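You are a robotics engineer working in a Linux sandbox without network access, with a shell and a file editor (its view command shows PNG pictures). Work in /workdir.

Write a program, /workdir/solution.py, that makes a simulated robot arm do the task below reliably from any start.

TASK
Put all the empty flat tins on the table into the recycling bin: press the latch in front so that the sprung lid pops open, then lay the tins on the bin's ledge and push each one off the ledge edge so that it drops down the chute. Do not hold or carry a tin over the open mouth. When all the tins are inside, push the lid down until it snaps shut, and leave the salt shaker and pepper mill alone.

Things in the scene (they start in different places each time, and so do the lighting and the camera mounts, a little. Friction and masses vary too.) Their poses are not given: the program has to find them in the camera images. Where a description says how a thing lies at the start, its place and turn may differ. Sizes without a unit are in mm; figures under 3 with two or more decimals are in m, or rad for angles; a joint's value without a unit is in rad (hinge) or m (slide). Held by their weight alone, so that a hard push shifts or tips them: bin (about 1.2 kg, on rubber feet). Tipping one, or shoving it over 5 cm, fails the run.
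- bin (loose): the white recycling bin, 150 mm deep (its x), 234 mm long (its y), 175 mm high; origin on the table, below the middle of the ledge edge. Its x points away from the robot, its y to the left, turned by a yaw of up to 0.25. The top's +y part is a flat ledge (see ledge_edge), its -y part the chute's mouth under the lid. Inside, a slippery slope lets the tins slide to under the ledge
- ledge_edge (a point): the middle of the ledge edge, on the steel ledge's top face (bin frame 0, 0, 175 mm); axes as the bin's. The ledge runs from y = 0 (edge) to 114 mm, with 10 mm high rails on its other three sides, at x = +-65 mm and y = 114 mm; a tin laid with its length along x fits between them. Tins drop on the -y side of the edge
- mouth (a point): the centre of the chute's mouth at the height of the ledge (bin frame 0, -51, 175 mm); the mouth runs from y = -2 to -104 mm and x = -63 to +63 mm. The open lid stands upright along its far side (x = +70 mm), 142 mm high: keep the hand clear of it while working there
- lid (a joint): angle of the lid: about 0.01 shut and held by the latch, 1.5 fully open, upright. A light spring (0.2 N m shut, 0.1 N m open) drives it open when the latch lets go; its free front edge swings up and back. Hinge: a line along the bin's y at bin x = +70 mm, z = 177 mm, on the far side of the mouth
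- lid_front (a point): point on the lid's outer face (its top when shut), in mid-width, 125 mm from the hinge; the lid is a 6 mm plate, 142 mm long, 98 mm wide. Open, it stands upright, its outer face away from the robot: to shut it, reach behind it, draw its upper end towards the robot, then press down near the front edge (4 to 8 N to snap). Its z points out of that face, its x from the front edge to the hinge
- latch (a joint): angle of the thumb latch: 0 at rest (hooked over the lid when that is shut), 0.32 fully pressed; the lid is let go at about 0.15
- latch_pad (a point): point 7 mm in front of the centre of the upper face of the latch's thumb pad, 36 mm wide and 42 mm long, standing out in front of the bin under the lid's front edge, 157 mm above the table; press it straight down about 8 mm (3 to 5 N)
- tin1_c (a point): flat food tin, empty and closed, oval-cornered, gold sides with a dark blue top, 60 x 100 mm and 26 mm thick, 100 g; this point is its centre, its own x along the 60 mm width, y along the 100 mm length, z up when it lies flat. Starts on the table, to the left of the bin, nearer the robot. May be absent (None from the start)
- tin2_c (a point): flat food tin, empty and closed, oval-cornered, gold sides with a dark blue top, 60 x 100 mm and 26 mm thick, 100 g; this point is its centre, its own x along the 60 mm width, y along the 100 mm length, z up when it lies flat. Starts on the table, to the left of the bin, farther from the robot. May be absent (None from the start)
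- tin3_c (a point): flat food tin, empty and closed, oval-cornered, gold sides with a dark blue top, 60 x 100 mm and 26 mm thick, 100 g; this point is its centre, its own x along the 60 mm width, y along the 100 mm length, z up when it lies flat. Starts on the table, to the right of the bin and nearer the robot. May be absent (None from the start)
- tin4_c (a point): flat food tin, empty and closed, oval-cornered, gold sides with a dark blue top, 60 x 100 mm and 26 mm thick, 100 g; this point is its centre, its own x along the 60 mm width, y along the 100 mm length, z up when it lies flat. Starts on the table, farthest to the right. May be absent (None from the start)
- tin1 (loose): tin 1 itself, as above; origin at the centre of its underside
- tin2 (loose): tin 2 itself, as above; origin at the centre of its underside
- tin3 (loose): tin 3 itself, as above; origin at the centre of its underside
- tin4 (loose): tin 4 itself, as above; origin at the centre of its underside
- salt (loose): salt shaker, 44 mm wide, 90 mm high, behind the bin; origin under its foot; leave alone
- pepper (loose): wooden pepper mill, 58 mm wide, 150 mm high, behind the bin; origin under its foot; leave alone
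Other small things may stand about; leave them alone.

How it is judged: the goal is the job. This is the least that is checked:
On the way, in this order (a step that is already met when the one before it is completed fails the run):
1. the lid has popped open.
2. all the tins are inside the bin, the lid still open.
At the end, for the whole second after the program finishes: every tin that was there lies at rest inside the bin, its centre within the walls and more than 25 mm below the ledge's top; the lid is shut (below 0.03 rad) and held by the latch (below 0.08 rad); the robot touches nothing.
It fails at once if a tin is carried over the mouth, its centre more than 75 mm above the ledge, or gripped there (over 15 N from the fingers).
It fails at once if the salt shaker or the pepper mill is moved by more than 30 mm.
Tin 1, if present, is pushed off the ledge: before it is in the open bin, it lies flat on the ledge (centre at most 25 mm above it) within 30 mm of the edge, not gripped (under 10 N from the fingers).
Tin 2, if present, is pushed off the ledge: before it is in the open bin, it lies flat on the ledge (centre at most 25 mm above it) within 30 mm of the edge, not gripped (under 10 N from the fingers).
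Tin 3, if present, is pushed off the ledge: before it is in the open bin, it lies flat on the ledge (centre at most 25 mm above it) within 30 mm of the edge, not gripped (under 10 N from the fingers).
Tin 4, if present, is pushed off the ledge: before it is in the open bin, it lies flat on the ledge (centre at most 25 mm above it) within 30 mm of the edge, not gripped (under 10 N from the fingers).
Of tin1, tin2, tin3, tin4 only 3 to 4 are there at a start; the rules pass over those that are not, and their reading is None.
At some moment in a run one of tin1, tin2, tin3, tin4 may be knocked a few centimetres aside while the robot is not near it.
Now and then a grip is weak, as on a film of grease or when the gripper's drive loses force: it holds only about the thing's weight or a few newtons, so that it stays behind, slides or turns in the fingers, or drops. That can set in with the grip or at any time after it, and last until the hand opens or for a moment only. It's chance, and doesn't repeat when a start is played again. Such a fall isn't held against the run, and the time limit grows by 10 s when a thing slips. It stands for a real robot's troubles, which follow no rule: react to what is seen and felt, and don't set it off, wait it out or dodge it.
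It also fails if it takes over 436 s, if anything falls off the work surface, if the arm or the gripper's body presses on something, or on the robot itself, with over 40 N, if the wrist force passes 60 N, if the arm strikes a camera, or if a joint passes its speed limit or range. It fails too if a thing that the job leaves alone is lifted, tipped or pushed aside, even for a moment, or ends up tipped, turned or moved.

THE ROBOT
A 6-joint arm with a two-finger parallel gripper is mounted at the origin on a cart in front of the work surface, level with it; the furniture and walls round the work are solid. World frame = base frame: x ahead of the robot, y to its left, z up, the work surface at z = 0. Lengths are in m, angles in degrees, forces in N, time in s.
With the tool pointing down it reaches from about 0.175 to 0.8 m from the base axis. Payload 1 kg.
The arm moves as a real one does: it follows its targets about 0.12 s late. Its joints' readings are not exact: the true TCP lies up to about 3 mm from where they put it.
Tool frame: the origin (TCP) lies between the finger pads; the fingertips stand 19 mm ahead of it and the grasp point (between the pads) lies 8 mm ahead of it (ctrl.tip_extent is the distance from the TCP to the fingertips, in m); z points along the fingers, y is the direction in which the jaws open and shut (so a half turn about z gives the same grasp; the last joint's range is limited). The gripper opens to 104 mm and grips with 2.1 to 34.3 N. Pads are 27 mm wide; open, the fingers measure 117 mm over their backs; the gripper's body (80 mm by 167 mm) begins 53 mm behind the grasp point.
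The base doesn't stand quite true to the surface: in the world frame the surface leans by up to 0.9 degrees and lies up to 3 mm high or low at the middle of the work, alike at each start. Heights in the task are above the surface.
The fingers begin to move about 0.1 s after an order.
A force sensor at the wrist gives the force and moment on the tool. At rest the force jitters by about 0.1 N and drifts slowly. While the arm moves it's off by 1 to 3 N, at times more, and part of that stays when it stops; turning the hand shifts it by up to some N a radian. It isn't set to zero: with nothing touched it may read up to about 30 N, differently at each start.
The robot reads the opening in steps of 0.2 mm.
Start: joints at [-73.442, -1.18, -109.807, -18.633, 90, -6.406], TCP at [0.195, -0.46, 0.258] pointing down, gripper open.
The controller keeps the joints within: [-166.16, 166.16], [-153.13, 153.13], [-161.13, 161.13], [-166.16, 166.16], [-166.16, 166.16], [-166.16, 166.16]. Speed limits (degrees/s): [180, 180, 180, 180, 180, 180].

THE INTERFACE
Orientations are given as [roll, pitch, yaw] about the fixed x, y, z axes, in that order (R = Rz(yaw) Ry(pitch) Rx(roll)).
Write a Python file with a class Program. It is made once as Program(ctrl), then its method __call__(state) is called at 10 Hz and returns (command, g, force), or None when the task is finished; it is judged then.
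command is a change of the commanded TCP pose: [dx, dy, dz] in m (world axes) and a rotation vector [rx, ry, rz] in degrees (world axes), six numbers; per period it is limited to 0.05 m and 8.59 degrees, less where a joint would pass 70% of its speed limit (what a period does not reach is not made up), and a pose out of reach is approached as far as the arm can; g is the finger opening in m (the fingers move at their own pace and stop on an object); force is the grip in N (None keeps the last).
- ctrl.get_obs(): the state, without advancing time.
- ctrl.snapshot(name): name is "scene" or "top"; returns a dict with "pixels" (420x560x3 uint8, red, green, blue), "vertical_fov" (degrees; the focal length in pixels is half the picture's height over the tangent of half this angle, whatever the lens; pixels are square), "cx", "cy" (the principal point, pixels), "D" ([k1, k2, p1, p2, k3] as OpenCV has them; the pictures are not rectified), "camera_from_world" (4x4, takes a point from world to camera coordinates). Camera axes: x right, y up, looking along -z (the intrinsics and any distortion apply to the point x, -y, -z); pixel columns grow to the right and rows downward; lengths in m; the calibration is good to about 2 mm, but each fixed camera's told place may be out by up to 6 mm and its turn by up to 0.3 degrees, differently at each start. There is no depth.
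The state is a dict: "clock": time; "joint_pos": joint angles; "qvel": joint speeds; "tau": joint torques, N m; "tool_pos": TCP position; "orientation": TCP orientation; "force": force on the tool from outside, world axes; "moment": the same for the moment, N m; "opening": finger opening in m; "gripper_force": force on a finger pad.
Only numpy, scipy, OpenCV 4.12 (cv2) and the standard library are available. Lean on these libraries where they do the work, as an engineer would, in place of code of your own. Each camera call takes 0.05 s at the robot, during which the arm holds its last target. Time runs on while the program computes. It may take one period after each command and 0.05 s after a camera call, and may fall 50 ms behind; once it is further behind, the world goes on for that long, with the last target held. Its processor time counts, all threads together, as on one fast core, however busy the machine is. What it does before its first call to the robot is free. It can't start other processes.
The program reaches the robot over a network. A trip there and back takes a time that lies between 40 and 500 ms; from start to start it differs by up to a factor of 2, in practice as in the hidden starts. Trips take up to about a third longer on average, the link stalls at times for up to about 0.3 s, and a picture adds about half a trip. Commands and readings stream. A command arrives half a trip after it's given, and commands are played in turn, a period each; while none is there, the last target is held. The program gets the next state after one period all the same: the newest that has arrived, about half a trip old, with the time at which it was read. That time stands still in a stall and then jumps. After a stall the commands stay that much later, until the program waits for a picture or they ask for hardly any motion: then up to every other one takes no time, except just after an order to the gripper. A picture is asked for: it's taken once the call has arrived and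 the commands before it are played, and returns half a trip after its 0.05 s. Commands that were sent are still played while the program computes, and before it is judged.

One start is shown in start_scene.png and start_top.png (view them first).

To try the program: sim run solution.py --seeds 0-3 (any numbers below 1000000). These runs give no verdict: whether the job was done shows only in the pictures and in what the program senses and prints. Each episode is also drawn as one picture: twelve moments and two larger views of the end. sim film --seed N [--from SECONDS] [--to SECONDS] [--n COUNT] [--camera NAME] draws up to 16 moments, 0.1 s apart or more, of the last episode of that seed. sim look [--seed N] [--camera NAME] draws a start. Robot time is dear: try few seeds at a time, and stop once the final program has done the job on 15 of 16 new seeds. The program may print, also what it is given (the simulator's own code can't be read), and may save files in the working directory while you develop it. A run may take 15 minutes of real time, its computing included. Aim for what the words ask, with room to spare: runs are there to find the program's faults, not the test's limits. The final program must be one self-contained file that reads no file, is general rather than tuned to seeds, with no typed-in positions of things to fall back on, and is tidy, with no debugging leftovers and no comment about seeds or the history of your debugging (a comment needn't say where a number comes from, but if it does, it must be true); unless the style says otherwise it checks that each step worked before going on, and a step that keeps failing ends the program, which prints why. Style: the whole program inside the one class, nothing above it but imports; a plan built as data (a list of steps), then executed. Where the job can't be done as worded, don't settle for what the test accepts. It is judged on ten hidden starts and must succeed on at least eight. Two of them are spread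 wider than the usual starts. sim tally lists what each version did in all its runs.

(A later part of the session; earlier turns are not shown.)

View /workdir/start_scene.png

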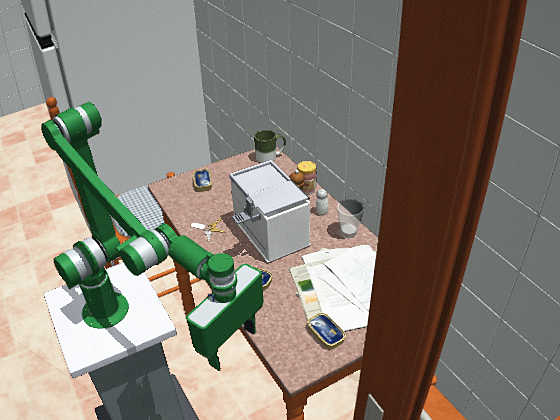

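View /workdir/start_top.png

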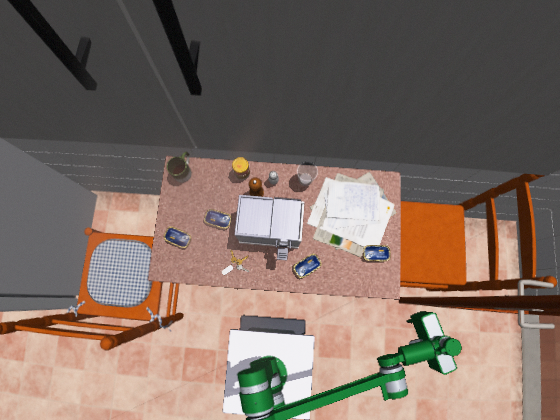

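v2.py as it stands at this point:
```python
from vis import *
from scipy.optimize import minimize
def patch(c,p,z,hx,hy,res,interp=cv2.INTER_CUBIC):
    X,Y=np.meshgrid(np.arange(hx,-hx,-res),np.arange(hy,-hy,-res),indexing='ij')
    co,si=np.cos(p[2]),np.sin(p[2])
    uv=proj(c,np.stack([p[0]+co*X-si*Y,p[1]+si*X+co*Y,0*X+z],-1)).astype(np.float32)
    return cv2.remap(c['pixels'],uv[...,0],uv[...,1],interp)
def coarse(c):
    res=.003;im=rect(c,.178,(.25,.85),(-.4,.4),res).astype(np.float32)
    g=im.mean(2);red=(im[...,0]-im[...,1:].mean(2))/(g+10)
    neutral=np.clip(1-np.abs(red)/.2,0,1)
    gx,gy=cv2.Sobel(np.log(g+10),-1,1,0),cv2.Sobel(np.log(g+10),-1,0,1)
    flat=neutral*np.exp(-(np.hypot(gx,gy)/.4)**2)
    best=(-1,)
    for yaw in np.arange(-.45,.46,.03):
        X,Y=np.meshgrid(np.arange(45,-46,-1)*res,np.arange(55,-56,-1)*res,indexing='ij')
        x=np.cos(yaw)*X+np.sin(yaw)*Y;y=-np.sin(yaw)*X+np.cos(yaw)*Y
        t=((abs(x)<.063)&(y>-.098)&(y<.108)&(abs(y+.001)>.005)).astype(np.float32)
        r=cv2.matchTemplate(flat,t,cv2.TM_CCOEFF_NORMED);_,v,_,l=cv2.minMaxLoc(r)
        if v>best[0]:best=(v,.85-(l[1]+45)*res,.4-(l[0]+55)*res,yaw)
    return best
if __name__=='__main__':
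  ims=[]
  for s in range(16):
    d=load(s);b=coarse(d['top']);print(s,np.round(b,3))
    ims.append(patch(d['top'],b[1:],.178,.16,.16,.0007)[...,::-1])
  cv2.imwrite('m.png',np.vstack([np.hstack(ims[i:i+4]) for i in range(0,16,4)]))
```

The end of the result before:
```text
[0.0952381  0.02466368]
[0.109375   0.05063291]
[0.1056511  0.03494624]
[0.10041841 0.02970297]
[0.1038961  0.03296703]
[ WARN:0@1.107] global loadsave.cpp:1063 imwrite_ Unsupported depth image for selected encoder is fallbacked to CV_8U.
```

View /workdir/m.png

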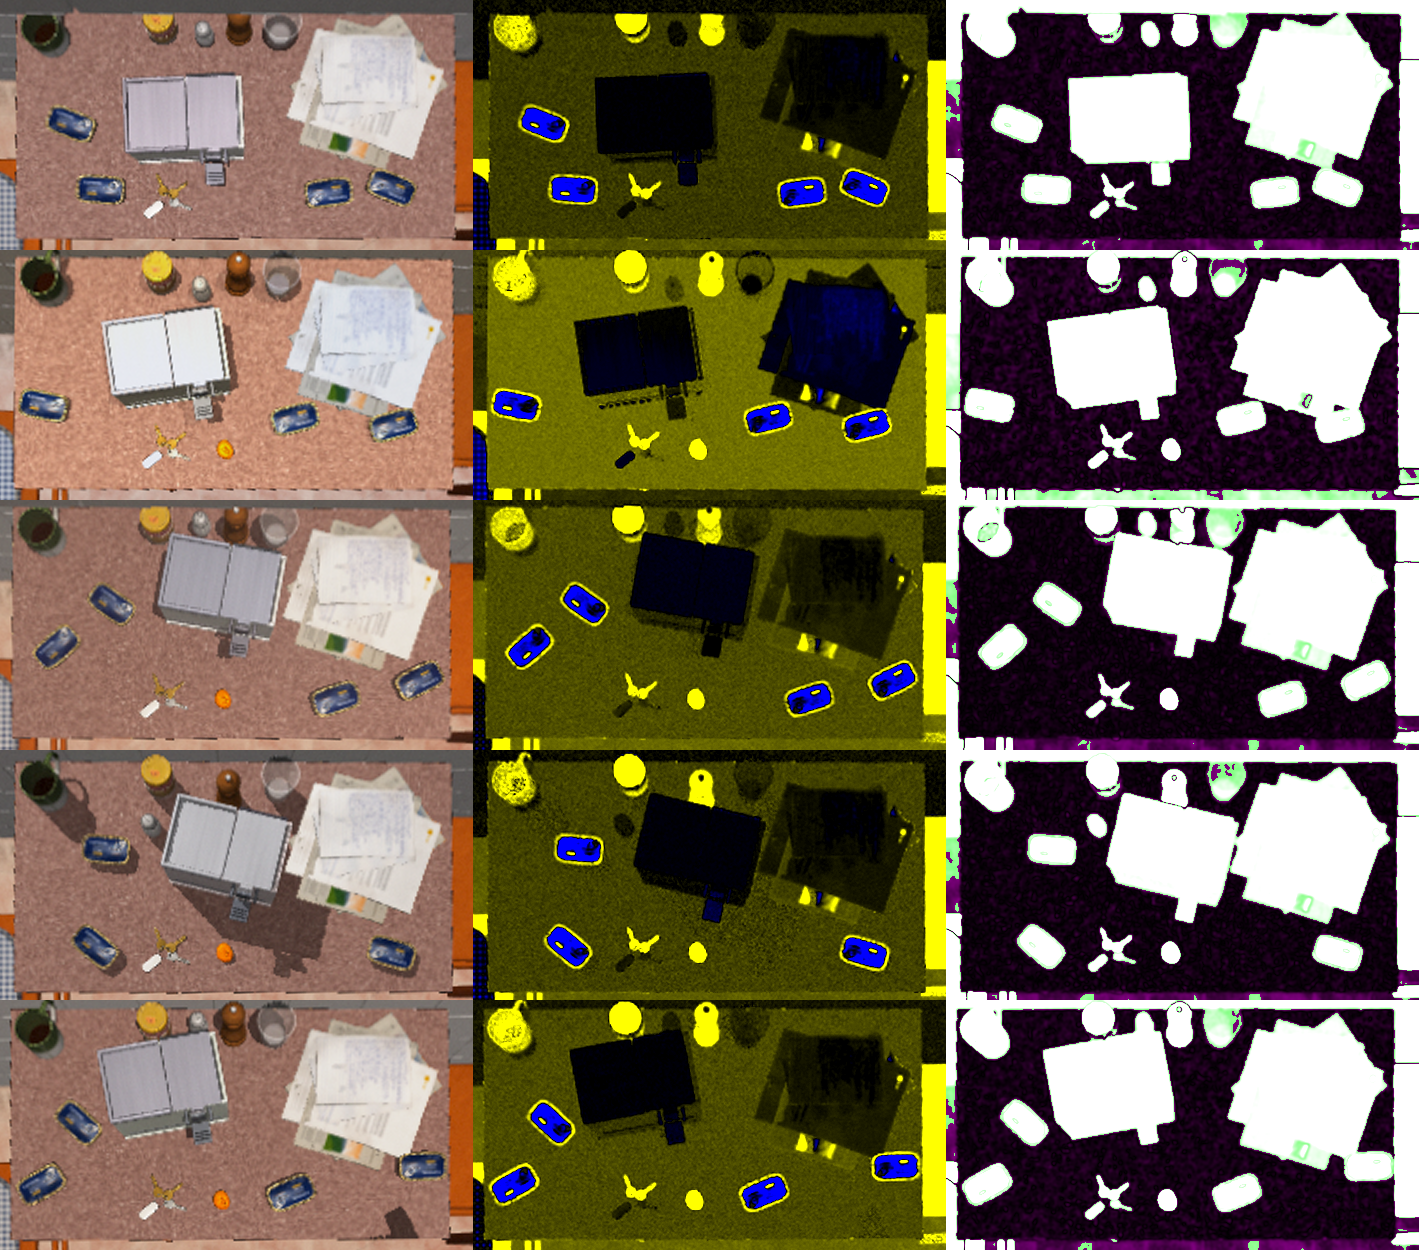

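```bash
cd /workdir; cat > solution.py <<'E'
import itertools

import cv2
import numpy as np
from scipy.ndimage import map_coordinates
from scipy.optimize import least_squares, minimize
from scipy.spatial.transform import Rotation


class Program:
    """Opens the bin, slides every tin off its ledge into the chute, and shuts the lid.

    Lengths are in m, angles in rad. A flat pose is (x, y, yaw); a tin's yaw is that of its length.
    A hand pose is (x, y, z, yaw) of the fingertips, pointing down. Actions are generators that
    yield one motion command per period.
    """

    class Trouble(Exception):
        """Ends the present try at a step."""

    PERIOD = 0.1
    TRIES = 5

    # Robot. The lean of the surface (height at x = y = 0, slopes) was measured by touching it.
    SURFACE = (0.0065, -0.009, 0.009)
    WRIST_HEIGHT, WRIST_LINK, WRIST_OFFSET = 0.206, 0.160, 0.056
    PLATE_HALF, PLATE_HEIGHT = (0.0185, 0.079), 0.165  # the white plate on top of the hand
    LAST_JOINT_LIMIT = np.radians(158)
    OPEN, GRIP_FORCE = 0.104, 20.0
    PAD_HALF, FINGER_THICKNESS = 0.0135, 0.007
    TRAVEL_Z = 0.245
    PARK = (0.26, 0.0, TRAVEL_Z, 0.0)  # hides nothing on the table from the top camera
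    CALIBRATION_POSES = ((0.42, -0.28, TRAVEL_Z, -0.7), (0.48, 0.05, TRAVEL_Z, 0.0), (0.42, 0.3, TRAVEL_Z, 0.5))

    # Things; places are in the bin's frame.
    TIN_HALF, TIN_HEIGHT = (0.05, 0.03), 0.026
    LEDGE_Z, RAIL_Z = 0.175, 0.185
    MOUTH_Y = -0.051
    LATCH_PAD = (-0.123, MOUTH_Y, 0.157)
    HINGE_X, HINGE_Z, LID_LENGTH = 0.070, 0.177, 0.142
    LAY_Y = 0.047
    BIN_BLOCKS = (  # x range, y range, height
        (-0.075, 0.075, -0.114, 0.122, LEDGE_Z),
        (-0.075, -0.065, 0.0, 0.122, RAIL_Z),
        (0.065, 0.075, 0.0, 0.122, RAIL_Z),
        (-0.075, 0.075, 0.114, 0.122, RAIL_Z),
        (-0.100, -0.065, -0.080, -0.022, 0.195),  # latch
        (-0.139, -0.095, -0.069, -0.033, 0.160),  # its pad
        (0.056, 0.080, -0.102, -0.002, 0.320),  # open lid
    )

    # Bird's-eye maps cover the arm's reach.
    MAP_X, MAP_Y, CELL = (0.2, 0.86), (-0.62, 0.62), 0.003

    def __init__(self, ctrl):
        self.ctrl = ctrl
        self.state = None
        self.target = None
        self.tare = None
        self.opening = self.OPEN
        self.camera_shift = np.zeros(6)
        self.first_view = self.view = None
        self.bin = None
        self.tins = []
        self.script = self.run()

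    def __call__(self, state):
        self.state = state
        command = next(self.script, None)
        return None if command is None else (command, self.opening, self.GRIP_FORCE)

    # ------------------------------------------------------------------ plan

    def run(self):
        self.target, self.tare = self.hand(), self.state["force"]
        survey = [("find the bin and the tins", self.survey, lambda: self.bin is not None and bool(self.tins))]
        if (yield from self.execute(survey)) and (yield from self.execute(self.make_plan(len(self.tins)))):
            print("done: the tins are in the bin and the lid is shut")

    def make_plan(self, count):
        """The job as a list of (name, action, check that it is done)."""
        plan = [("open the lid", self.press_latch, self.lid_is_open)]
        for left in reversed(range(count)):
            name = f"tin {count - left} of {count}"
            plan += [
                (f"lay {name} on the ledge", self.advance_tin,
                 lambda left=left: len(self.tins) <= left or any(map(self.is_ready, self.tins))),
                (f"push {name} off the ledge", self.advance_tin, lambda left=left: len(self.tins) <= left),
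            ]
        return plan + [("shut the lid", self.shut_lid, lambda: not self.lid_is_open())]

    def execute(self, plan):
        """Repeats each step until a fresh picture shows it done; gives up on one that keeps failing."""
        for name, action, is_done in plan:
            for attempt in range(self.TRIES + 1):
                if is_done():
                    break
                if attempt == self.TRIES:
                    print(f"giving up: could not {name} in {self.TRIES} tries")
                    return False
                print(f"{self.state['clock']:5.1f} s: {name}" + (f" (try {attempt + 1})" if attempt else ""))
                try:
                    yield from action(attempt)
                except self.Trouble as trouble:
                    print(f"         {trouble}")
                yield from self.withdraw()
                self.look()
        return True

    # --------------------------------------------------------------- actions

    def survey(self, attempt):
        """Corrects the top camera's pose from sightings of the hand, then finds the bin."""
        sightings = []
        for pose in self.CALIBRATION_POSES:
            yield from self.go(pose)
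            sightings.append(self.sight_plate(self.ctrl.snapshot("top")))
        self.calibrate([sighting for sighting in sightings if sighting is not None])
        yield from self.go(self.PARK)
        self.first_view = self.ctrl.snapshot("top")
        self.bin = self.find_bin(self.first_view)

    def press_latch(self, attempt):
        x, y, z = self.LATCH_PAD
        self.opening = 0.0
        yield from self.glide(self.at_bin(x, y, self.TRAVEL_Z))
        yield from self.go(self.at_bin(x, y, z + 0.008))
        yield from self.creep(self.at_bin(x, y, z - 0.010 - 0.002 * attempt), max_force=7.0, lead=0.002)
        yield from self.pause(0.5)

    def advance_tin(self, attempt):
        """Does the next useful thing to one tin, taking those on the bin first."""
        for tin in self.tins:
            if self.is_ready(tin):
                return (yield from self.push_off(tin))
        on_bin = [tin for tin in self.tins if tin["base"] > 0]
        options = [(self.choose_grasp(tin), tin) for tin in on_bin or self.tins]
        grasp, tin = max(options, key=lambda option: option[0]["score"])
        if grasp["room"] < 0.005 and not on_bin:
            yield from self.drag_clear(tin)
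        else:
            yield from self.pick(tin, grasp)
            yield from self.lay(grasp)

    def pick(self, tin, grasp):
        pose = grasp["pose"]
        self.opening = grasp["opening"]
        yield from self.glide(self.raised(pose))
        yield from self.go(self.raised(pose, self.floor(pose) + tin["base"] + self.TIN_HEIGHT + 0.010))
        if (yield from self.creep(pose, max_force=6.0, lead=0.0035)):
            raise self.Trouble("a finger met something on the way down")
        yield from self.set_fingers(0.0)
        if not self.holding():
            raise self.Trouble(f"the fingers closed to {self.state['opening'] * 1000:.0f} mm, not on a tin's width")
        yield from self.glide(self.raised(pose), carrying=True)

    def lay(self, grasp):
        """Carries the tin round the front of the bin, never over the mouth, and sets it on the ledge."""
        x = -grasp["along"]
        start = self.to_bin(self.target)
        route = []
        if start[1] < self.LAY_Y - 0.03 and max(abs(start[0]) - 0.075, -start[1] - 0.03) > 0:
            route = [(min(start[0], -0.15), min(start[1], -0.17)), (-0.15, self.LAY_Y)]
            if start[1] > -0.17:
                route[0] = (route[0][0], start[1])
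        yield from self.glide(*[self.at_bin(*p, self.TRAVEL_Z) for p in route + [(x, self.LAY_Y)]], carrying=True)
        z = self.LEDGE_Z + grasp["tip_height"]
        yield from self.go(self.at_bin(x, self.LAY_Y, z + 0.016), speed=0.08, carrying=True)
        if not (yield from self.creep(self.at_bin(x, self.LAY_Y, z - 0.006), max_force=3.5, lead=0.0025)):
            print("         felt no ledge under the tin")
        yield from self.set_fingers(0.085)

    def push_off(self, tin):
        """Slides the tin over the edge with the back of the closed fingers."""
        x, y = self.to_bin(tin["pose"])
        behind = min(y + self.TIN_HALF[1] + self.FINGER_THICKNESS + 0.012, 0.115)
        z = self.RAIL_Z + 0.003
        self.opening = 0.0
        yield from self.glide(self.at_bin(x, behind, self.TRAVEL_Z))
        yield from self.go(self.at_bin(x, behind, self.LEDGE_Z + self.TIN_HEIGHT + 0.008))
        if (yield from self.creep(self.at_bin(x, behind, z), max_force=5.0, lead=0.0035)):
            raise self.Trouble("the fingers met something behind the tin")
        if (yield from self.creep(self.at_bin(x, 0.0, z), max_force=6.0, lead=0.012)):
            raise self.Trouble("the tin would not slide")

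    def drag_clear(self, tin):
        """Presses on a tin that the open hand cannot reach round, and draws it into the open."""
        start, shift = self.choose_drag(tin)
        print("         no room to grasp the tin: dragging it clear")
        self.opening = 0.04
        yield from self.glide(self.raised(start))
        yield from self.go(self.raised(start, start[2] + 0.008))
        if not (yield from self.creep(self.raised(start, start[2] - 0.008), max_force=4.0, lead=0.002, relax=False)):
            raise self.Trouble("felt no tin to drag")
        end = self.target + [*shift, 0, 0]
        end[2] += self.floor(end) - self.floor(self.target)
        yield from self.glide(end, speed=0.03, max_force=35.0)

    def shut_lid(self, attempt):
        """Reaches behind the lid, leads it down along its arc and presses it into the latch."""
        radius, face = 0.122, 0.004

        def on_lid(angle):
            x = self.HINGE_X - radius * np.cos(angle) + face * np.sin(angle)
            z = self.HINGE_Z + radius * np.sin(angle) + face * np.cos(angle)
            return self.at_bin(x + self.PAD_HALF, self.MOUTH_Y, z)

        behind, shut = on_lid(1.65), on_lid(0.0)
        over = self.floor(behind) + self.HINGE_Z + self.LID_LENGTH + 0.015
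        self.opening = 0.02
        yield from self.glide(self.raised(self.at_bin(-0.1, self.MOUTH_Y, 0), over), self.raised(behind, over))
        yield from self.go(behind, speed=0.05)
        yield from self.glide(*map(on_lid, np.linspace(1.5, 0.2, 14)), speed=0.08)
        yield from self.go(self.raised(shut, on_lid(0.15)[2]), speed=0.05)
        yield from self.creep(self.raised(shut, shut[2] - 0.006), max_force=11.0 + 2 * attempt, lead=0.002, relax=False)
        yield from self.pause(0.4)

    def withdraw(self):
        """Lets go, rises and parks."""
        if self.opening == 0.0 and self.state["opening"] > 0.01:
            yield from self.set_fingers(min(self.state["opening"] + 0.025, self.OPEN))
        if self.target[2] < self.TRAVEL_Z - 0.01:
            yield from self.glide(self.raised(self.target), max_force=np.inf)
        yield from self.go(self.PARK, max_force=np.inf)

    # ---------------------------------------------------------------- motion

    def hand(self):
        """The measured hand pose, its yaw unwrapped by the joint angles."""
        joints = np.radians(self.state["joint_pos"])
        yaw = np.radians(self.state["orientation"][2])
        yaw += 2 * np.pi * np.round((joints[0] - joints[5] - yaw) / (2 * np.pi))
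        return np.array([*self.state["tool_pos"] - [0, 0, self.ctrl.tip_extent], yaw])

    def hand_rotation(self):
        return Rotation.from_euler("xyz", self.state["orientation"], degrees=True)

    def holding(self):
        return abs(self.state["opening"] - 2 * self.TIN_HALF[1]) < 0.005

    def step_to(self, pose):
        change, self.target = pose - self.target, np.array(pose)
        return np.array([*change[:3], 0.0, 0.0, np.degrees(change[3])])

    def pause(self, seconds):
        for _ in range(round(seconds / self.PERIOD)):
            yield np.zeros(6)

    def glide(self, *waypoints, speed=0.3, carrying=False, max_force=20.0):
        """Streams a smooth move along the waypoints; speed is the mean, a turn counts as 0.25 m/rad."""
        path = np.array([self.target, *waypoints], float)
        run = np.r_[0, np.cumsum(np.linalg.norm(np.diff(path, axis=0) * [1, 1, 1, 0.25], axis=1))]
        speed = min(speed, 0.18) if carrying else speed
        count = int(run[-1] / speed / self.PERIOD) + 3
        for along in run[-1] * (1 - np.cos(np.linspace(0, np.pi, count + 1)[1:])) / 2:
            if carrying and not self.holding():
                raise self.Trouble("the tin slipped out of the fingers")
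            if np.linalg.norm(self.state["force"] - self.tare) > max_force:
                yield self.step_to(self.hand())
                raise self.Trouble("the hand ran into something")
            yield self.step_to(np.array([np.interp(along, run, column) for column in path.T]))

    def go(self, pose, **options):
        """Moves through free space, waits for the arm to arrive and takes out what error is left."""
        for _ in range(3):
            yield from self.glide(pose, **options)
            yield from self.settle()
            tilt = (Rotation.from_euler("xyz", [np.pi, 0, self.hand()[3]]) * self.hand_rotation().inv()).as_rotvec()
            if np.abs((self.hand() - pose) * [1, 1, 1, 0.1]).max() < 0.001 and np.linalg.norm(tilt) < 0.005:
                if options.get("carrying") and not self.holding():
                    raise self.Trouble("the tin slipped out of the fingers")
                self.tare = self.state["force"]
                return
            self.target = self.hand()
            yield np.r_[0, 0, 0, np.degrees(tilt)]

    def settle(self):
        """Waits until the readings show the arm at rest: at its target, or short of it for a good while."""
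        moved = self.state["clock"]
        for _ in range(60):
            yield np.zeros(6)
            if np.abs(self.state["qvel"]).max() > 0.6:
                moved = self.state["clock"]
            arrived = np.abs((self.hand() - self.target) * [1, 1, 1, 0.1]).max() < 0.001
            if self.state["clock"] - moved > (0.05 if arrived else 1.2):
                return

    def creep(self, goal, max_force, lead, relax=True):
        """Moves straight to the goal or until a force opposes it; returns whether one did.

        The target never runs more than `lead` ahead of the last reading, which bounds the contact
        force however late the readings come.
        """
        direction = (goal - self.target)[:3] / np.linalg.norm((goal - self.target)[:3])
        for _ in range(200):
            if (self.tare - self.state["force"]) @ direction > max_force:
                if relax:
                    yield self.step_to(self.target - np.r_[direction, 0] * ((self.target - self.hand())[:3] @ direction))
                return True
            left = (goal - self.target)[:3] @ direction
            lag = (self.target - self.hand())[:3] @ direction
            if left + lag < 0.0007:
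                return False
            stride = np.clip(min(left, lead - lag), 0, lead / 4)
            yield self.step_to(self.target + np.r_[direction, 0] * stride)
        raise self.Trouble("the arm did not get on")

    def set_fingers(self, opening):
        """Orders an opening and waits until the fingers have moved and stopped."""
        self.opening = opening
        start = last = self.state["opening"]
        moved = self.state["clock"]
        for _ in range(40):
            yield np.zeros(6)
            if abs(self.state["opening"] - last) > 0.0005:
                last, moved = self.state["opening"], self.state["clock"]
            if abs(last - start) > 0.002 and self.state["clock"] - moved > 0.25:
                return

    # -------------------------------------------------------------- geometry

    @staticmethod
    def place(pose, points):
        """Takes (..., 2) points from a flat pose's frame to the world."""
        c, s = np.cos(pose[-1]), np.sin(pose[-1])
        return np.asarray(points) @ np.array([[c, s], [-s, c]]) + pose[:2]

    @staticmethod
    def relative(pose, points):
        """Takes (..., 2) points from the world to a flat pose's frame."""
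        c, s = np.cos(pose[-1]), np.sin(pose[-1])
        return (np.asarray(points) - pose[:2]) @ np.array([[c, -s], [s, c]])

    @staticmethod
    def grid(xs, ys):
        return np.stack(np.meshgrid(xs, ys, indexing="ij"), -1).reshape(-1, 2)

    @staticmethod
    def box_distance(points, half):
        excess = np.abs(points) - half
        return np.linalg.norm(np.maximum(excess, 0), axis=-1) + np.minimum(excess.max(-1), 0)

    @staticmethod
    def outline(half, corner, count=48):
        """Points round a rectangle with rounded corners."""
        x, y = half[0] - corner, half[1] - corner
        turn = np.linspace(0, np.pi / 2, 6)
        quarter = np.c_[x + corner * np.cos(turn), y + corner * np.sin(turn)]
        loop = np.vstack([quarter, quarter[::-1] * [-1, 1], -quarter, quarter[::-1] * [1, -1], quarter[:1]])
        run = np.r_[0, np.cumsum(np.linalg.norm(np.diff(loop, axis=0), axis=1))]
        along = np.linspace(0, run[-1], count, endpoint=False)
        return np.c_[np.interp(along, run, loop[:, 0]), np.interp(along, run, loop[:, 1])]

    def floor(self, points):
        """World height of the work surface."""
        return self.SURFACE[0] + np.asarray(points)[..., :2] @ self.SURFACE[1:]

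    def to_bin(self, pose):
        return self.relative(self.bin, pose[:2])

    def at_bin(self, x, y, z):
        """The hand pose at a point of the bin's frame, the jaws along the bin's length."""
        xy = self.place(self.bin, (x, y))
        return np.array([*xy, self.floor(xy) + z, self.bin[2]])

    def raised(self, pose, z=TRAVEL_Z):
        return np.array([pose[0], pose[1], z, pose[3]])

    def is_ready(self, tin):
        """Whether the tin lies on the ledge, lined up with the mouth."""
        x, y = self.to_bin(tin["pose"])
        skew = abs(np.sin(tin["pose"][2] - self.bin[2]))
        return tin["base"] > 0 and y > -0.005 and skew < 0.25 and abs(x) + 0.015 * skew < 0.011

    # -------------------------------------------------------- grasp planning

    def room(self, xy, z, tin):
        """Least distance from points, lowered from above, to anything but the given tin."""
        local = self.relative(self.bin, xy)
        gaps = [np.maximum(self.box_distance(local - [(x0 + x1) / 2, (y0 + y1) / 2], [(x1 - x0) / 2, (y1 - y0) / 2]),
                           z - top) for x0, x1, y0, y1, top in self.BIN_BLOCKS]
        gaps += [np.maximum(self.box_distance(self.relative(other["pose"], xy), self.TIN_HALF),
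                            z - other["base"] - self.TIN_HEIGHT) for other in self.tins if other is not tin]
        cells = self.cells_below(self.view, xy, z)
        gaps += [np.maximum(map_coordinates(distance, cells.T, order=1, mode="nearest"), z - top)
                 for distance, top in self.clutter]
        return np.min(gaps)

    def hand_room(self, pose, opening, tin):
        """Clearance of the fingers, the hand's body, its bracket and the wrist at a hand pose."""
        finger = self.grid([-self.PAD_HALF, 0, self.PAD_HALF], opening / 2 + np.array([0, self.FINGER_THICKNESS]))
        azimuth = self.azimuth(pose)
        parts = [
            (self.place(pose, np.vstack([finger, -finger])), 0.0),
            (self.place(pose, self.outline((0.023, 0.084), 0.005, 40)), 0.062),
            (self.place(pose, self.grid([-0.06, -0.04], [-0.018, 0, 0.018])), 0.058),
            (self.place(np.r_[pose[:2], azimuth], np.vstack([
                self.grid(np.linspace(-0.13, 0, 8), [-0.028, 0.028]),
                self.grid(-self.WRIST_LINK + np.array([-0.03, 0, 0.03]), np.linspace(-0.1, 0.015, 8))])),
             self.WRIST_HEIGHT - 0.032),
        ]
        z = np.concatenate([np.full(len(xy), pose[2] - self.floor(pose) + rise) for xy, rise in parts])
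        return self.room(np.vstack([xy for xy, _ in parts]), z, tin)

    def azimuth(self, pose):
        """The first joint's angle for a hand above this place."""
        return np.arctan2(pose[1], pose[0]) - np.arcsin(self.WRIST_OFFSET / np.hypot(pose[0], pose[1]))

    def reachable_yaws(self, pose, yaws):
        azimuth = self.azimuth(pose)
        turns = (np.asarray(yaws) - azimuth + np.pi) % (2 * np.pi) - np.pi
        return azimuth + turns[np.abs(turns) < self.LAST_JOINT_LIMIT]

    def choose_grasp(self, tin):
        """The grasp across the tin's width that leaves room on all sides and is nearest its middle."""
        tip_height = 0.014 if tin["base"] > 0 else 0.008
        best = {"score": -np.inf}
        for yaw, along, (opening, across) in itertools.product(
                self.reachable_yaws(tin["pose"], tin["pose"][2] + np.array([0, np.pi])),
                (0, -0.009, 0.009, -0.018, 0.018),
                ((0.104, 0), (0.104, -0.008), (0.104, 0.008), (0.104, -0.015), (0.104, 0.015),
                 (0.088, 0), (0.088, -0.007), (0.088, 0.007), (0.076, 0))):
            xy = self.place(np.r_[tin["pose"][:2], yaw], (along, across))
            pose = np.array([*xy, self.floor(xy) + tin["base"] + tip_height, yaw])
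            slack = opening / 2 - self.TIN_HALF[1] - abs(across)
            cost = 0.1 * abs(along) - 0.15 * slack + 0.0005 * abs(yaw - self.bin[2])
            if min(slack, 0.012) - cost > best["score"]:
                room = min(self.hand_room(pose, opening, tin), slack, 0.012)
                if room - cost > best["score"]:
                    best = {"score": room - cost, "room": room, "pose": pose, "opening": opening,
                            "along": -along, "tip_height": tip_height}
        return best

    def choose_drag(self, tin):
        """Where to press on a hemmed-in tin, and how to shift it so that it can be grasped."""
        rim = self.place(tin["pose"], self.outline(self.TIN_HALF, 0.018, 24))
        low = np.zeros(len(rim))
        room_now = min(self.room(rim, low, tin), 0.005)
        nearest = min(self.to_bin(tin["pose"])[0], self.LATCH_PAD[0] - 0.03) - 0.005
        z = self.floor(tin["pose"]) + self.TIN_HEIGHT
        shifts = []
        for angle, length in itertools.product(self.bin[2] + np.arange(12) * np.pi / 6, (0.03, 0.05, 0.08)):
            shift = length * np.array([np.cos(angle), np.sin(angle)])
            moved = tin["pose"] + [*shift, 0]
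            if self.to_bin(moved)[0] >= nearest and all(
                    self.room(rim + part * shift, low, tin) > room_now - 0.002 for part in (0.25, 0.5, 0.75, 1)):
                room = max(self.hand_room(np.array([*moved[:2], z - 0.018, yaw]), self.OPEN, tin)
                           for yaw in self.reachable_yaws(moved, moved[2] + np.array([0, np.pi])))
                shifts.append((min(room, 0.025) - 0.05 * length, shift))
        for _, shift in sorted(shifts, key=lambda option: -option[0])[:4]:
            presses = []
            for yaw, along in itertools.product(
                    self.reachable_yaws(tin["pose"], tin["pose"][2] + np.arange(12) * np.pi / 6), (0, -0.015, 0.015)):
                pose = np.array([*self.place(tin["pose"], (along, 0)), z, yaw])
                room = min(self.hand_room(pose + [*part * shift, 0, 0], 0.04, tin) for part in (0, 0.5, 1))
                if room > 0.004:
                    crosswise = abs(np.cos(yaw - tin["pose"][2]))
                    presses.append((min(room, 0.015) - 0.2 * abs(along) - 0.004 * crosswise, pose))
            if presses:
                return max(presses, key=lambda option: option[0])[1], shift
        raise self.Trouble("there is no room to grasp the tin or to drag it clear")

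    # ---------------------------------------------------------------- camera

    def camera_pose(self, view, shift):
        """The corrected camera_from_world, as rotation and camera place."""
        told = view["camera_from_world"]
        return told[:3, :3] @ Rotation.from_rotvec(shift[3:]).as_matrix(), shift[:3] - told[:3, :3].T @ told[:3, 3]

    def project(self, view, points, shift=None):
        """Pixel (column, row) of (n, 3) world points."""
        rotation, place = self.camera_pose(view, self.camera_shift if shift is None else shift)
        x, y, z = ((points - place) @ rotation.T * [1, -1, -1]).T
        x, y = x / z, y / z
        k1, k2, p1, p2, k3 = view["D"]
        r2 = x * x + y * y
        radial = 1 + r2 * (k1 + r2 * (k2 + r2 * k3))
        focal = view["pixels"].shape[0] / 2 / np.tan(np.radians(view["vertical_fov"]) / 2)
        return np.c_[focal * (x * radial + 2 * p1 * x * y + p2 * (r2 + 2 * x * x)) + view["cx"],
                     focal * (y * radial + 2 * p2 * x * y + p1 * (r2 + 2 * y * y)) + view["cy"]]

    def sample(self, view, image, xy, z):
        """An image's values where points at height z above the surface are seen."""
        pixels = self.project(view, np.c_[xy, self.floor(xy) + z])
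        return map_coordinates(image, pixels[:, ::-1].T, order=1, mode="nearest")

    def birds_eye(self, view, image, z):
        """An image laid out on the plane z above the surface; rows run along x, columns along y."""
        xs, ys = np.arange(*self.MAP_X, self.CELL), np.arange(*self.MAP_Y, self.CELL)
        return self.sample(view, image, self.grid(xs, ys), z).reshape(len(xs), len(ys))

    def cell_to_world(self, cells):
        return np.asarray(cells) * self.CELL + [self.MAP_X[0], self.MAP_Y[0]]

    def along_ray(self, view, xy, z, new_z):
        """Where the camera's rays through points at height z meet the height new_z."""
        camera = self.camera_pose(view, self.camera_shift)[1]
        return camera[:2] + (xy - camera[:2]) * np.asarray((camera[2] - new_z) / (camera[2] - z))[..., None]

    def cells_below(self, view, xy, z):
        """The cells of the surface's map that points at height z hide from the camera."""
        return (self.along_ray(view, xy, z, 0.0) - [self.MAP_X[0], self.MAP_Y[0]]) / self.CELL

    @staticmethod
    def colours(view):
        """Log brightness, and two colour ratios that shadows hardly change."""
        red, green, blue = cv2.split(view["pixels"].astype(np.float32))
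        total = red + green + blue + 30
        return np.log(total), (red - green) / total, (np.minimum(red, green) - blue) / total

    @staticmethod
    def disc(cells):
        return cv2.getStructuringElement(cv2.MORPH_ELLIPSE, (cells, cells))

    @staticmethod
    def climb(score, start, steps):
        """Maximises a score from a good start; returns the place and the score."""
        start = np.asarray(start, float)
        result = minimize(lambda u: -score(start + u * steps), np.zeros(len(start)), method="Nelder-Mead", options={
            "initial_simplex": np.vstack([np.zeros(len(start)), np.eye(len(start))]), "xatol": 0.05, "fatol": 1e-3})
        return start + result.x * steps, -result.fun

    # ------------------------------------------------------------ perception

    def sight_plate(self, view):
        """Finds the white plate on the green hand; returns (view, its centre, that centre's pixel)."""
        red, green, blue = cv2.split(view["pixels"].astype(np.float32))
        not_green = cv2.GaussianBlur(np.clip(((red + blue) / 2 / (green + 1) - 0.55) / 0.4, 0, 1), (0, 0), 0.5)
        rotation = self.hand_rotation()
        centre = self.state["tool_pos"] + rotation.apply([0, 0, self.ctrl.tip_extent - self.PLATE_HEIGHT])

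        def border(grow):
            x, y = np.add(self.PLATE_HALF, grow)
            ends = np.vstack([self.grid([-x, x], np.linspace(0.045, 0.072, 8)),
                              self.grid(np.linspace(-0.013, 0.013, 12), [y])])
            return centre + rotation.apply(np.c_[np.vstack([ends, -ends]), np.zeros(2 * len(ends))])

        inside, outside = (self.project(view, border(grow))[:, ::-1] for grow in (-0.002, 0.002))

        def contrast(shift):
            return np.mean(map_coordinates(not_green, (inside + shift).T, order=1)
                           - map_coordinates(not_green, (outside + shift).T, order=1))

        start = max(self.grid(np.arange(-7, 7.1, 0.7), np.arange(-7, 7.1, 0.7)), key=contrast)
        shift, score = self.climb(contrast, start, 0.4)
        return (view, centre, self.project(view, centre[None])[0] + shift[::-1]) if score > 0.3 else None

    def calibrate(self, sightings):
        """Fits a small shift and turn of the top camera to the sightings of the hand."""
        if len(sightings) < 2:
            raise self.Trouble("the top camera does not show the hand where it should be")
        spread = np.repeat([0.003, np.radians(0.15)], 3)

        def misfit(scaled):
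            errors = [self.project(view, centre[None], scaled * spread)[0] - pixel for view, centre, pixel in sightings]
            return np.r_[np.concatenate(errors) / 0.25, scaled]

        self.camera_shift = least_squares(misfit, np.zeros(6)).x * spread

    def find_bin(self, view):
        """Matches the two plain grey panels of the shut bin, then fits its edges and the seam."""
        brightness, redness, _ = self.colours(view)
        grey = np.clip(1 - np.abs(redness) / 0.08, 0, 1)
        shade = self.birds_eye(view, brightness, self.LEDGE_Z)
        slope = np.hypot(cv2.Sobel(shade, -1, 1, 0), cv2.Sobel(shade, -1, 0, 1))
        plain = self.birds_eye(view, grey, self.LEDGE_Z) * np.exp(-(slope / 0.4) ** 2)
        cells = self.grid(np.arange(-40, 41), np.arange(-50, 51)) * self.CELL
        matches = []
        for yaw in np.arange(-0.45, 0.46, 0.03):
            x, y = self.relative(np.array([0, 0, yaw]), cells).T
            panels = (np.abs(x) < 0.063) & (y > -0.098) & (y < 0.108) & (np.abs(y) > 0.005)
            match = cv2.matchTemplate(plain, panels.reshape(81, 101).astype(np.float32), cv2.TM_CCOEFF_NORMED)
            _, score, _, (column, row) = cv2.minMaxLoc(match)
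            matches.append((score, *self.cell_to_world((row + 40, column + 50)), yaw))
        score, *pose = max(matches)
        if score < 0.6:
            raise self.Trouble("no bin in view")
        across, along = np.linspace(-0.055, 0.055, 24), np.linspace(0.005, 0.11, 24)
        edges = [  # image, points, height, step towards the lower values, weight
            (grey, self.grid([0.071], along), self.RAIL_Z, (0.0025, 0), 1.0),
            (grey, self.grid(across, [0.120]), self.RAIL_Z, (0, 0.0025), 1.0),
            (brightness, self.grid([-0.071], along), self.RAIL_Z, (-0.0025, 0), 1.0),
            (brightness, self.grid(across, [0.001]), self.LEDGE_Z + 0.003, (0, -0.0025), 1.0),
            (brightness, self.grid(across, [-0.004]), self.LEDGE_Z + 0.003, (0, 0.0025), 1.0),
        ]

        def contrast(trial):
            return sum(weight * np.mean(self.sample(view, image, self.place(trial, points - step), z)
                                        - self.sample(view, image, self.place(trial, points + step), z))
                       for image, points, z, step, weight in edges)

        return self.climb(contrast, pose, np.array([0.002, 0.002, 0.02]))[0]

    def look(self):
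        self.view = self.ctrl.snapshot("top")
        if self.bin is not None:
            self.tins = self.find_tins(self.view)
            self.clutter = self.find_clutter(self.view)

    def find_tins(self, view):
        """Finds dark blue tops and fits each one's border with its gold rim."""
        _, _, goldness = self.colours(view)
        gold = np.clip(goldness / 0.1, -1, 1)
        blue = (self.birds_eye(view, goldness, self.TIN_HEIGHT) < -0.06).astype(np.uint8)
        top, rim = self.outline((0.0425, 0.0225), 0.011), self.outline((0.048, 0.028), 0.016)
        tins = []
        for contour in cv2.findContours(blue, cv2.RETR_EXTERNAL, cv2.CHAIN_APPROX_NONE)[0]:
            if not 0.0008 < cv2.contourArea(cv2.convexHull(contour)) * self.CELL ** 2 < 0.008:
                continue
            corners = self.cell_to_world(cv2.boxPoints(cv2.minAreaRect(contour))[:, ::-1])
            side = max(corners[1] - corners[0], corners[2] - corners[1], key=np.linalg.norm)
            centre, base = corners.mean(0), 0.0
            lifted = self.along_ray(view, centre, self.TIN_HEIGHT, self.LEDGE_Z + self.TIN_HEIGHT)
            if self.box_distance(self.to_bin(lifted) - [0, 0.004], (0.072, 0.118)) < 0:
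                centre, base = lifted, self.LEDGE_Z

            def contrast(pose, z=base + self.TIN_HEIGHT):
                return np.mean(self.sample(view, gold, self.place(pose, rim), z)
                               - self.sample(view, gold, self.place(pose, top), z))

            starts = self.grid([-0.012, -0.006, 0, 0.006, 0.012], [-0.006, 0, 0.006])
            guess = np.array([*centre, np.arctan2(side[1], side[0])])
            start = max((np.r_[xy, guess[2] + turn] for xy in self.place(guess, starts) for turn in (-0.15, 0, 0.15)),
                        key=contrast)
            pose, score = self.climb(contrast, start, np.array([0.002, 0.002, 0.05]))
            if score > 0.6 and all(np.linalg.norm(pose[:2] - tin["pose"][:2]) > 0.03 for tin in tins):
                tins.append({"pose": pose, "base": base, "score": score})
        return tins

    def find_clutter(self, view):
        """Distance maps to the other things on the table, each with the height they are taken to have."""
        brightness, redness, goldness = (self.birds_eye(view, cv2.GaussianBlur(image, (0, 0), 0.7), 0.0)
                                         for image in self.colours(view))
        xy = self.cell_to_world(self.grid(*map(np.arange, redness.shape))).reshape(*redness.shape, 2)
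        local = self.relative(self.bin, xy)
        around = np.abs(self.box_distance(local, (0.075, 0.117)) - 0.1) < 0.06
        other = np.hypot(redness - np.median(redness[around]), goldness - np.median(goldness[around])) > 0.05
        other = other.astype(np.uint8)

        def erase(corners, heights):
            cells = np.vstack([self.cells_below(view, corners, z) for z in heights])
            hull = cv2.convexHull(np.round(cells[:, ::-1]).astype(np.int32))
            cv2.fillConvexPoly(other, hull, 0)
            cv2.polylines(other, [hull], True, 0, 5)

        for x0, x1, y0, y1, top in self.BIN_BLOCKS:
            erase(self.place(self.bin, self.grid([x0, x1], [y0, y1])), (0.0, top))
        for tin in self.tins:
            erase(self.place(tin["pose"], self.outline(self.TIN_HALF, 0.015)), (tin["base"], tin["base"] + self.TIN_HEIGHT))
        # A broad bright patch is paper, which lies flat.
        pale = other & (brightness > np.median(brightness[around]))
        sheets = cv2.morphologyEx(pale, cv2.MORPH_OPEN, self.disc(35))
        other[cv2.dilate(sheets, self.disc(51)) > 0] = 0
        small = cv2.morphologyEx(other, cv2.MORPH_OPEN, self.disc(3))
        bulky = cv2.morphologyEx(other, cv2.MORPH_OPEN, self.disc(13))
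        return [(cv2.distanceTransform(1 - mask, cv2.DIST_L2, 5) * self.CELL, top)
                for mask, top in ((small, 0.02), (bulky, 0.15))]

    def lid_is_open(self):
        """Compares the place of the lid with the first picture, in which it was shut."""
        points = self.place(self.bin, self.grid(np.linspace(-0.05, 0.05, 12), np.linspace(-0.09, -0.012, 10)))
        before, now = (self.sample(view, self.colours(view)[0], points, self.LEDGE_Z)
                       for view in (self.first_view, self.view))
        return np.mean(np.abs(now - before) > 0.15) > 0.25
E
cat > off.py <<'E'
from v2 import *
import time,sys
from solution import Program
class C: tip_extent=.019
ims=[];prof=[];cl=[]
for s in range(16):
    d=load(s);P=Program(C());v=d['top'];t=time.time()
    P.bin=P.find_bin(v);t1=time.time();P.view=v;P.tins=P.find_tins(v);P.clutter=P.find_clutter(v);t2=time.time()
    G=[P.choose_grasp(t) for t in P.tins];t3=time.time()
    P.state=d['st'];sg=P.sight_plate(v)
    print(s,P.bin.round(3),np.round([t1-t,t2-t1,t3-t2],2),[(round(float(t['score']),2),int(g['room']*1000),g['along'],g['opening']) for t,g in zip(P.tins,G)],np.abs(P.find_bin(d['top2'])-P.bin).round(4))
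    prof.append(patch(v,P.bin,.185+P.floor(P.bin),.16,.16,.0004).astype(float))
    im=np.dstack([P.birds_eye(v,v['pixels'][...,k],0.) for k in(2,1,0)]).copy()
    im[P.clutter[0][0]==0]=(0,255,0);im[P.clutter[1][0]==0]=(0,0,255)
    for t,g in zip(P.tins,G):
        for pts,c in((P.place(t['pose'],P.outline(P.TIN_HALF,.018)),(255,255,0)),(P.place(g['pose'],P.outline((.023,.084),.005)),(255,0,255))):
            cv2.polylines(im,[np.round(P.cells_below(v,pts,.026)[:,::-1]*16).astype(np.int32)],True,c,1,cv2.LINE_AA,4)
    ims.append(im[::-1,::-1])
cv2.imwrite('m.png',np.vstack([np.hstack(ims[i:i+4]) for i in range(0,16,4)]))
m=np.mean(prof,0)[...,::-1].astype(np.uint8).copy()
for k in range(-14,15):
    p=int(400-k*25);cv2.line(m,(p,0),(p,15 if k%5 else 40),(0,255,0));cv2.line(m,(0,p),(15 if k%5 else 40,p),(0,255,0))
cv2.imwrite('m2.png',m)
g=np.mean(prof,0);L=g.mean(2);Rr=g[...,0]-g[...,1]
for nm,A in(('L',L),('R',Rr)):
  print(nm,'x',[(x,int(A[int(400-x*2.5),150:370].mean())) for x in list(range(-80,-58,2))+list(range(58,82,2))])
  print(nm,'y',[(y,int(A[280:520,int(400-y*2.5)].mean())) for y in list(range(-118,-96,2))+list(range(-8,6,1))+list(range(108,128,2))])
E
python3 off.py
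```

View /workdir/m.png

View /workdir/m2.png

```text
0 [ 0.607  0.085 -0.247] [0.22 0.23 0.02] [(1.55, 12, 0, 0.104), (1.59, 12, 0, 0.104), (1.6, 12, 0, 0.104)] [0.0001 0.     0.0005]
1 [0.59  0.035 0.22 ] [0.17 0.18 0.08] [(1.54, 2, -0.009, 0.104), (1.59, 12, 0, 0.104), (1.63, 12, 0, 0.104)] [0.0001 0.0001 0.0011]
2 [ 0.577  0.016 -0.207] [0.16 0.21 0.08] [(1.54, 12, 0, 0.104), (1.6, 12, 0, 0.104), (1.63, 12, 0, 0.104), (1.6, 6, -0.018, 0.104)] [0.0001 0.     0.0008]
3 [0.554 0.099 0.041] [0.16 0.21 0.06] [(1.48, 5, -0.009, 0.104), (1.58, 12, 0, 0.104), (1.56, 12, 0, 0.104), (1.58, 12, 0, 0.104)] [0.     0.     0.0007]
4 [ 0.547  0.129 -0.216] [0.14 0.19 0.11] [(1.6, 0, -0.009, 0.104), (1.59, 12, 0, 0.104), (1.55, 12, 0, 0.104), (1.64, 12, 0, 0.104)] [0.     0.     0.0002]
5 [ 0.583  0.015 -0.112] [0.13 0.17 0.04] [(1.52, 12, 0, 0.104), (1.54, 12, 0, 0.104), (1.53, 12, 0.009, 0.104)] [0.0001 0.     0.    ]
6 [ 0.558  0.096 -0.062] [0.16 0.17 0.03] [(1.44, 12, 0, 0.104), (1.38, 12, 0, 0.104), (1.44, 11, 0, 0.104)] [0.     0.     0.0006]
7 [ 0.586  0.178 -0.136] [0.16 0.23 0.02] [(1.53, 12, 0.018, 0.104), (1.61, 12, 0, 0.104), (1.55, 12, 0, 0.104)] [0. 0. 0.]
8 [0.576 0.135 0.143] [0.17 0.25 0.01] [(1.59, 12, 0, 0.104), (1.57, 12, 0, 0.104), (1.57, 12, 0, 0.104)] [0.     0.     0.0004]
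9 [0.63  0.063 0.14 ] [0.17 0.23 0.06] [(1.54, -2, 0.018, 0.104), (1.5, 12, 0, 0.104), (1.56, 12, 0, 0.104), (1.54, 12, 0, 0.104)] [0.     0.     0.0008]
10 [ 0.618  0.024 -0.179] [0.17 0.2  0.04] [(1.5, 12, 0, 0.104), (1.5, 12, 0, 0.104), (1.55, 12, 0.018, 0.104), (1.48, 12, 0, 0.104)] [0.     0.     0.0006]
11 [ 0.59   0.015 -0.235] [0.17 0.2  0.01] [(1.52, 12, 0, 0.104), (1.61, 12, 0, 0.104), (1.58, 12, 0, 0.104)] [0.     0.0001 0.0001]
12 [ 0.62   0.097 -0.165] [0.16 0.24 0.02] [(1.48, 12, 0, 0.104), (1.56, 12, 0, 0.104), (1.66, 12, 0, 0.104), (1.55, 12, 0, 0.104)] [0.     0.0001 0.0002]
13 [ 0.569  0.025 -0.12 ] [0.18 0.18 0.08] [(1.45, 10, 0.018, 0.104), (1.51, 12, -0.018, 0.104), (1.56, 12, 0, 0.104), (1.62, 12, 0, 0.104)] [0.     0.     0.0001]
14 [0.624 0.14  0.182] [0.17 0.21 0.05] [(1.58, 12, 0, 0.104), (1.65, 12, 0, 0.104), (1.55, 12, 0, 0.104), (1.57, 12, 0, 0.104)] [0.0002 0.0001 0.0028]
15 [ 0.573  0.027 -0.228] [0.15 0.17 0.08] [(1.41, 7, 0.018, 0.104), (1.41, 12, 0, 0.104), (1.55, 12, 0, 0.104)] [0.     0.     0.0002]
L x [(-80, 81), (-78, 77), (-76, 79), (-74, 99), (-72, 139), (-70, 179), (-68, 190), (-66, 179), (-64, 179), (-62, 194), (-60, 202), (58, 190), (60, 171), (62, 141), (64, 125), (66, 148), (68, 181), (70, 179), (72, 145), (74, 119), (76, 115), (78, 118), (80, 119)]
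L y [(-118, 116), (-116, 107), (-114, 113), (-112, 157), (-110, 209), (-108, 217), (-106, 176), (-104, 119), (-102, 102), (-100, 145), (-98, 193), (-8, 204), (-7, 202), (-6, 194), (-5, 169), (-4, 149), (-3, 126), (-2, 124), (-1, 140), (0, 159), (1, 185), (2, 195), (3, 201), (4, 201), (5, 200), (108, 191), (110, 160), (112, 119), (114, 130), (116, 179), (118, 188), (120, 150), (122, 117), (124, 111), (126, 115)]
R x [(-80, 4), (-78, 3), (-76, 2), (-74, 2), (-72, 2), (-70, 2), (-68, 2), (-66, 2), (-64, 2), (-62, 1), (-60, 1), (58, 2), (60, 2), (62, 2), (64, 2), (66, 1), (68, 2), (70, 6), (72, 18), (74, 32), (76, 39), (78, 39), (80, 38)]
R y [(-118, 30), (-116, 29), (-114, 24), (-112, 14), (-110, 5), (-108, 2), (-106, 2), (-104, 2), (-102, 2), (-100, 2), (-98, 2), (-8, 1), (-7, 2), (-6, 2), (-5, 2), (-4, 2), (-3, 2), (-2, 2), (-1, 2), (0, 2), (1, 2), (2, 2), (3, 1), (4, 1), (5, 1), (108, 2), (110, 2), (112, 2), (114, 2), (116, 2), (118, 3), (120, 12), (122, 28), (124, 37), (126, 39)]
```

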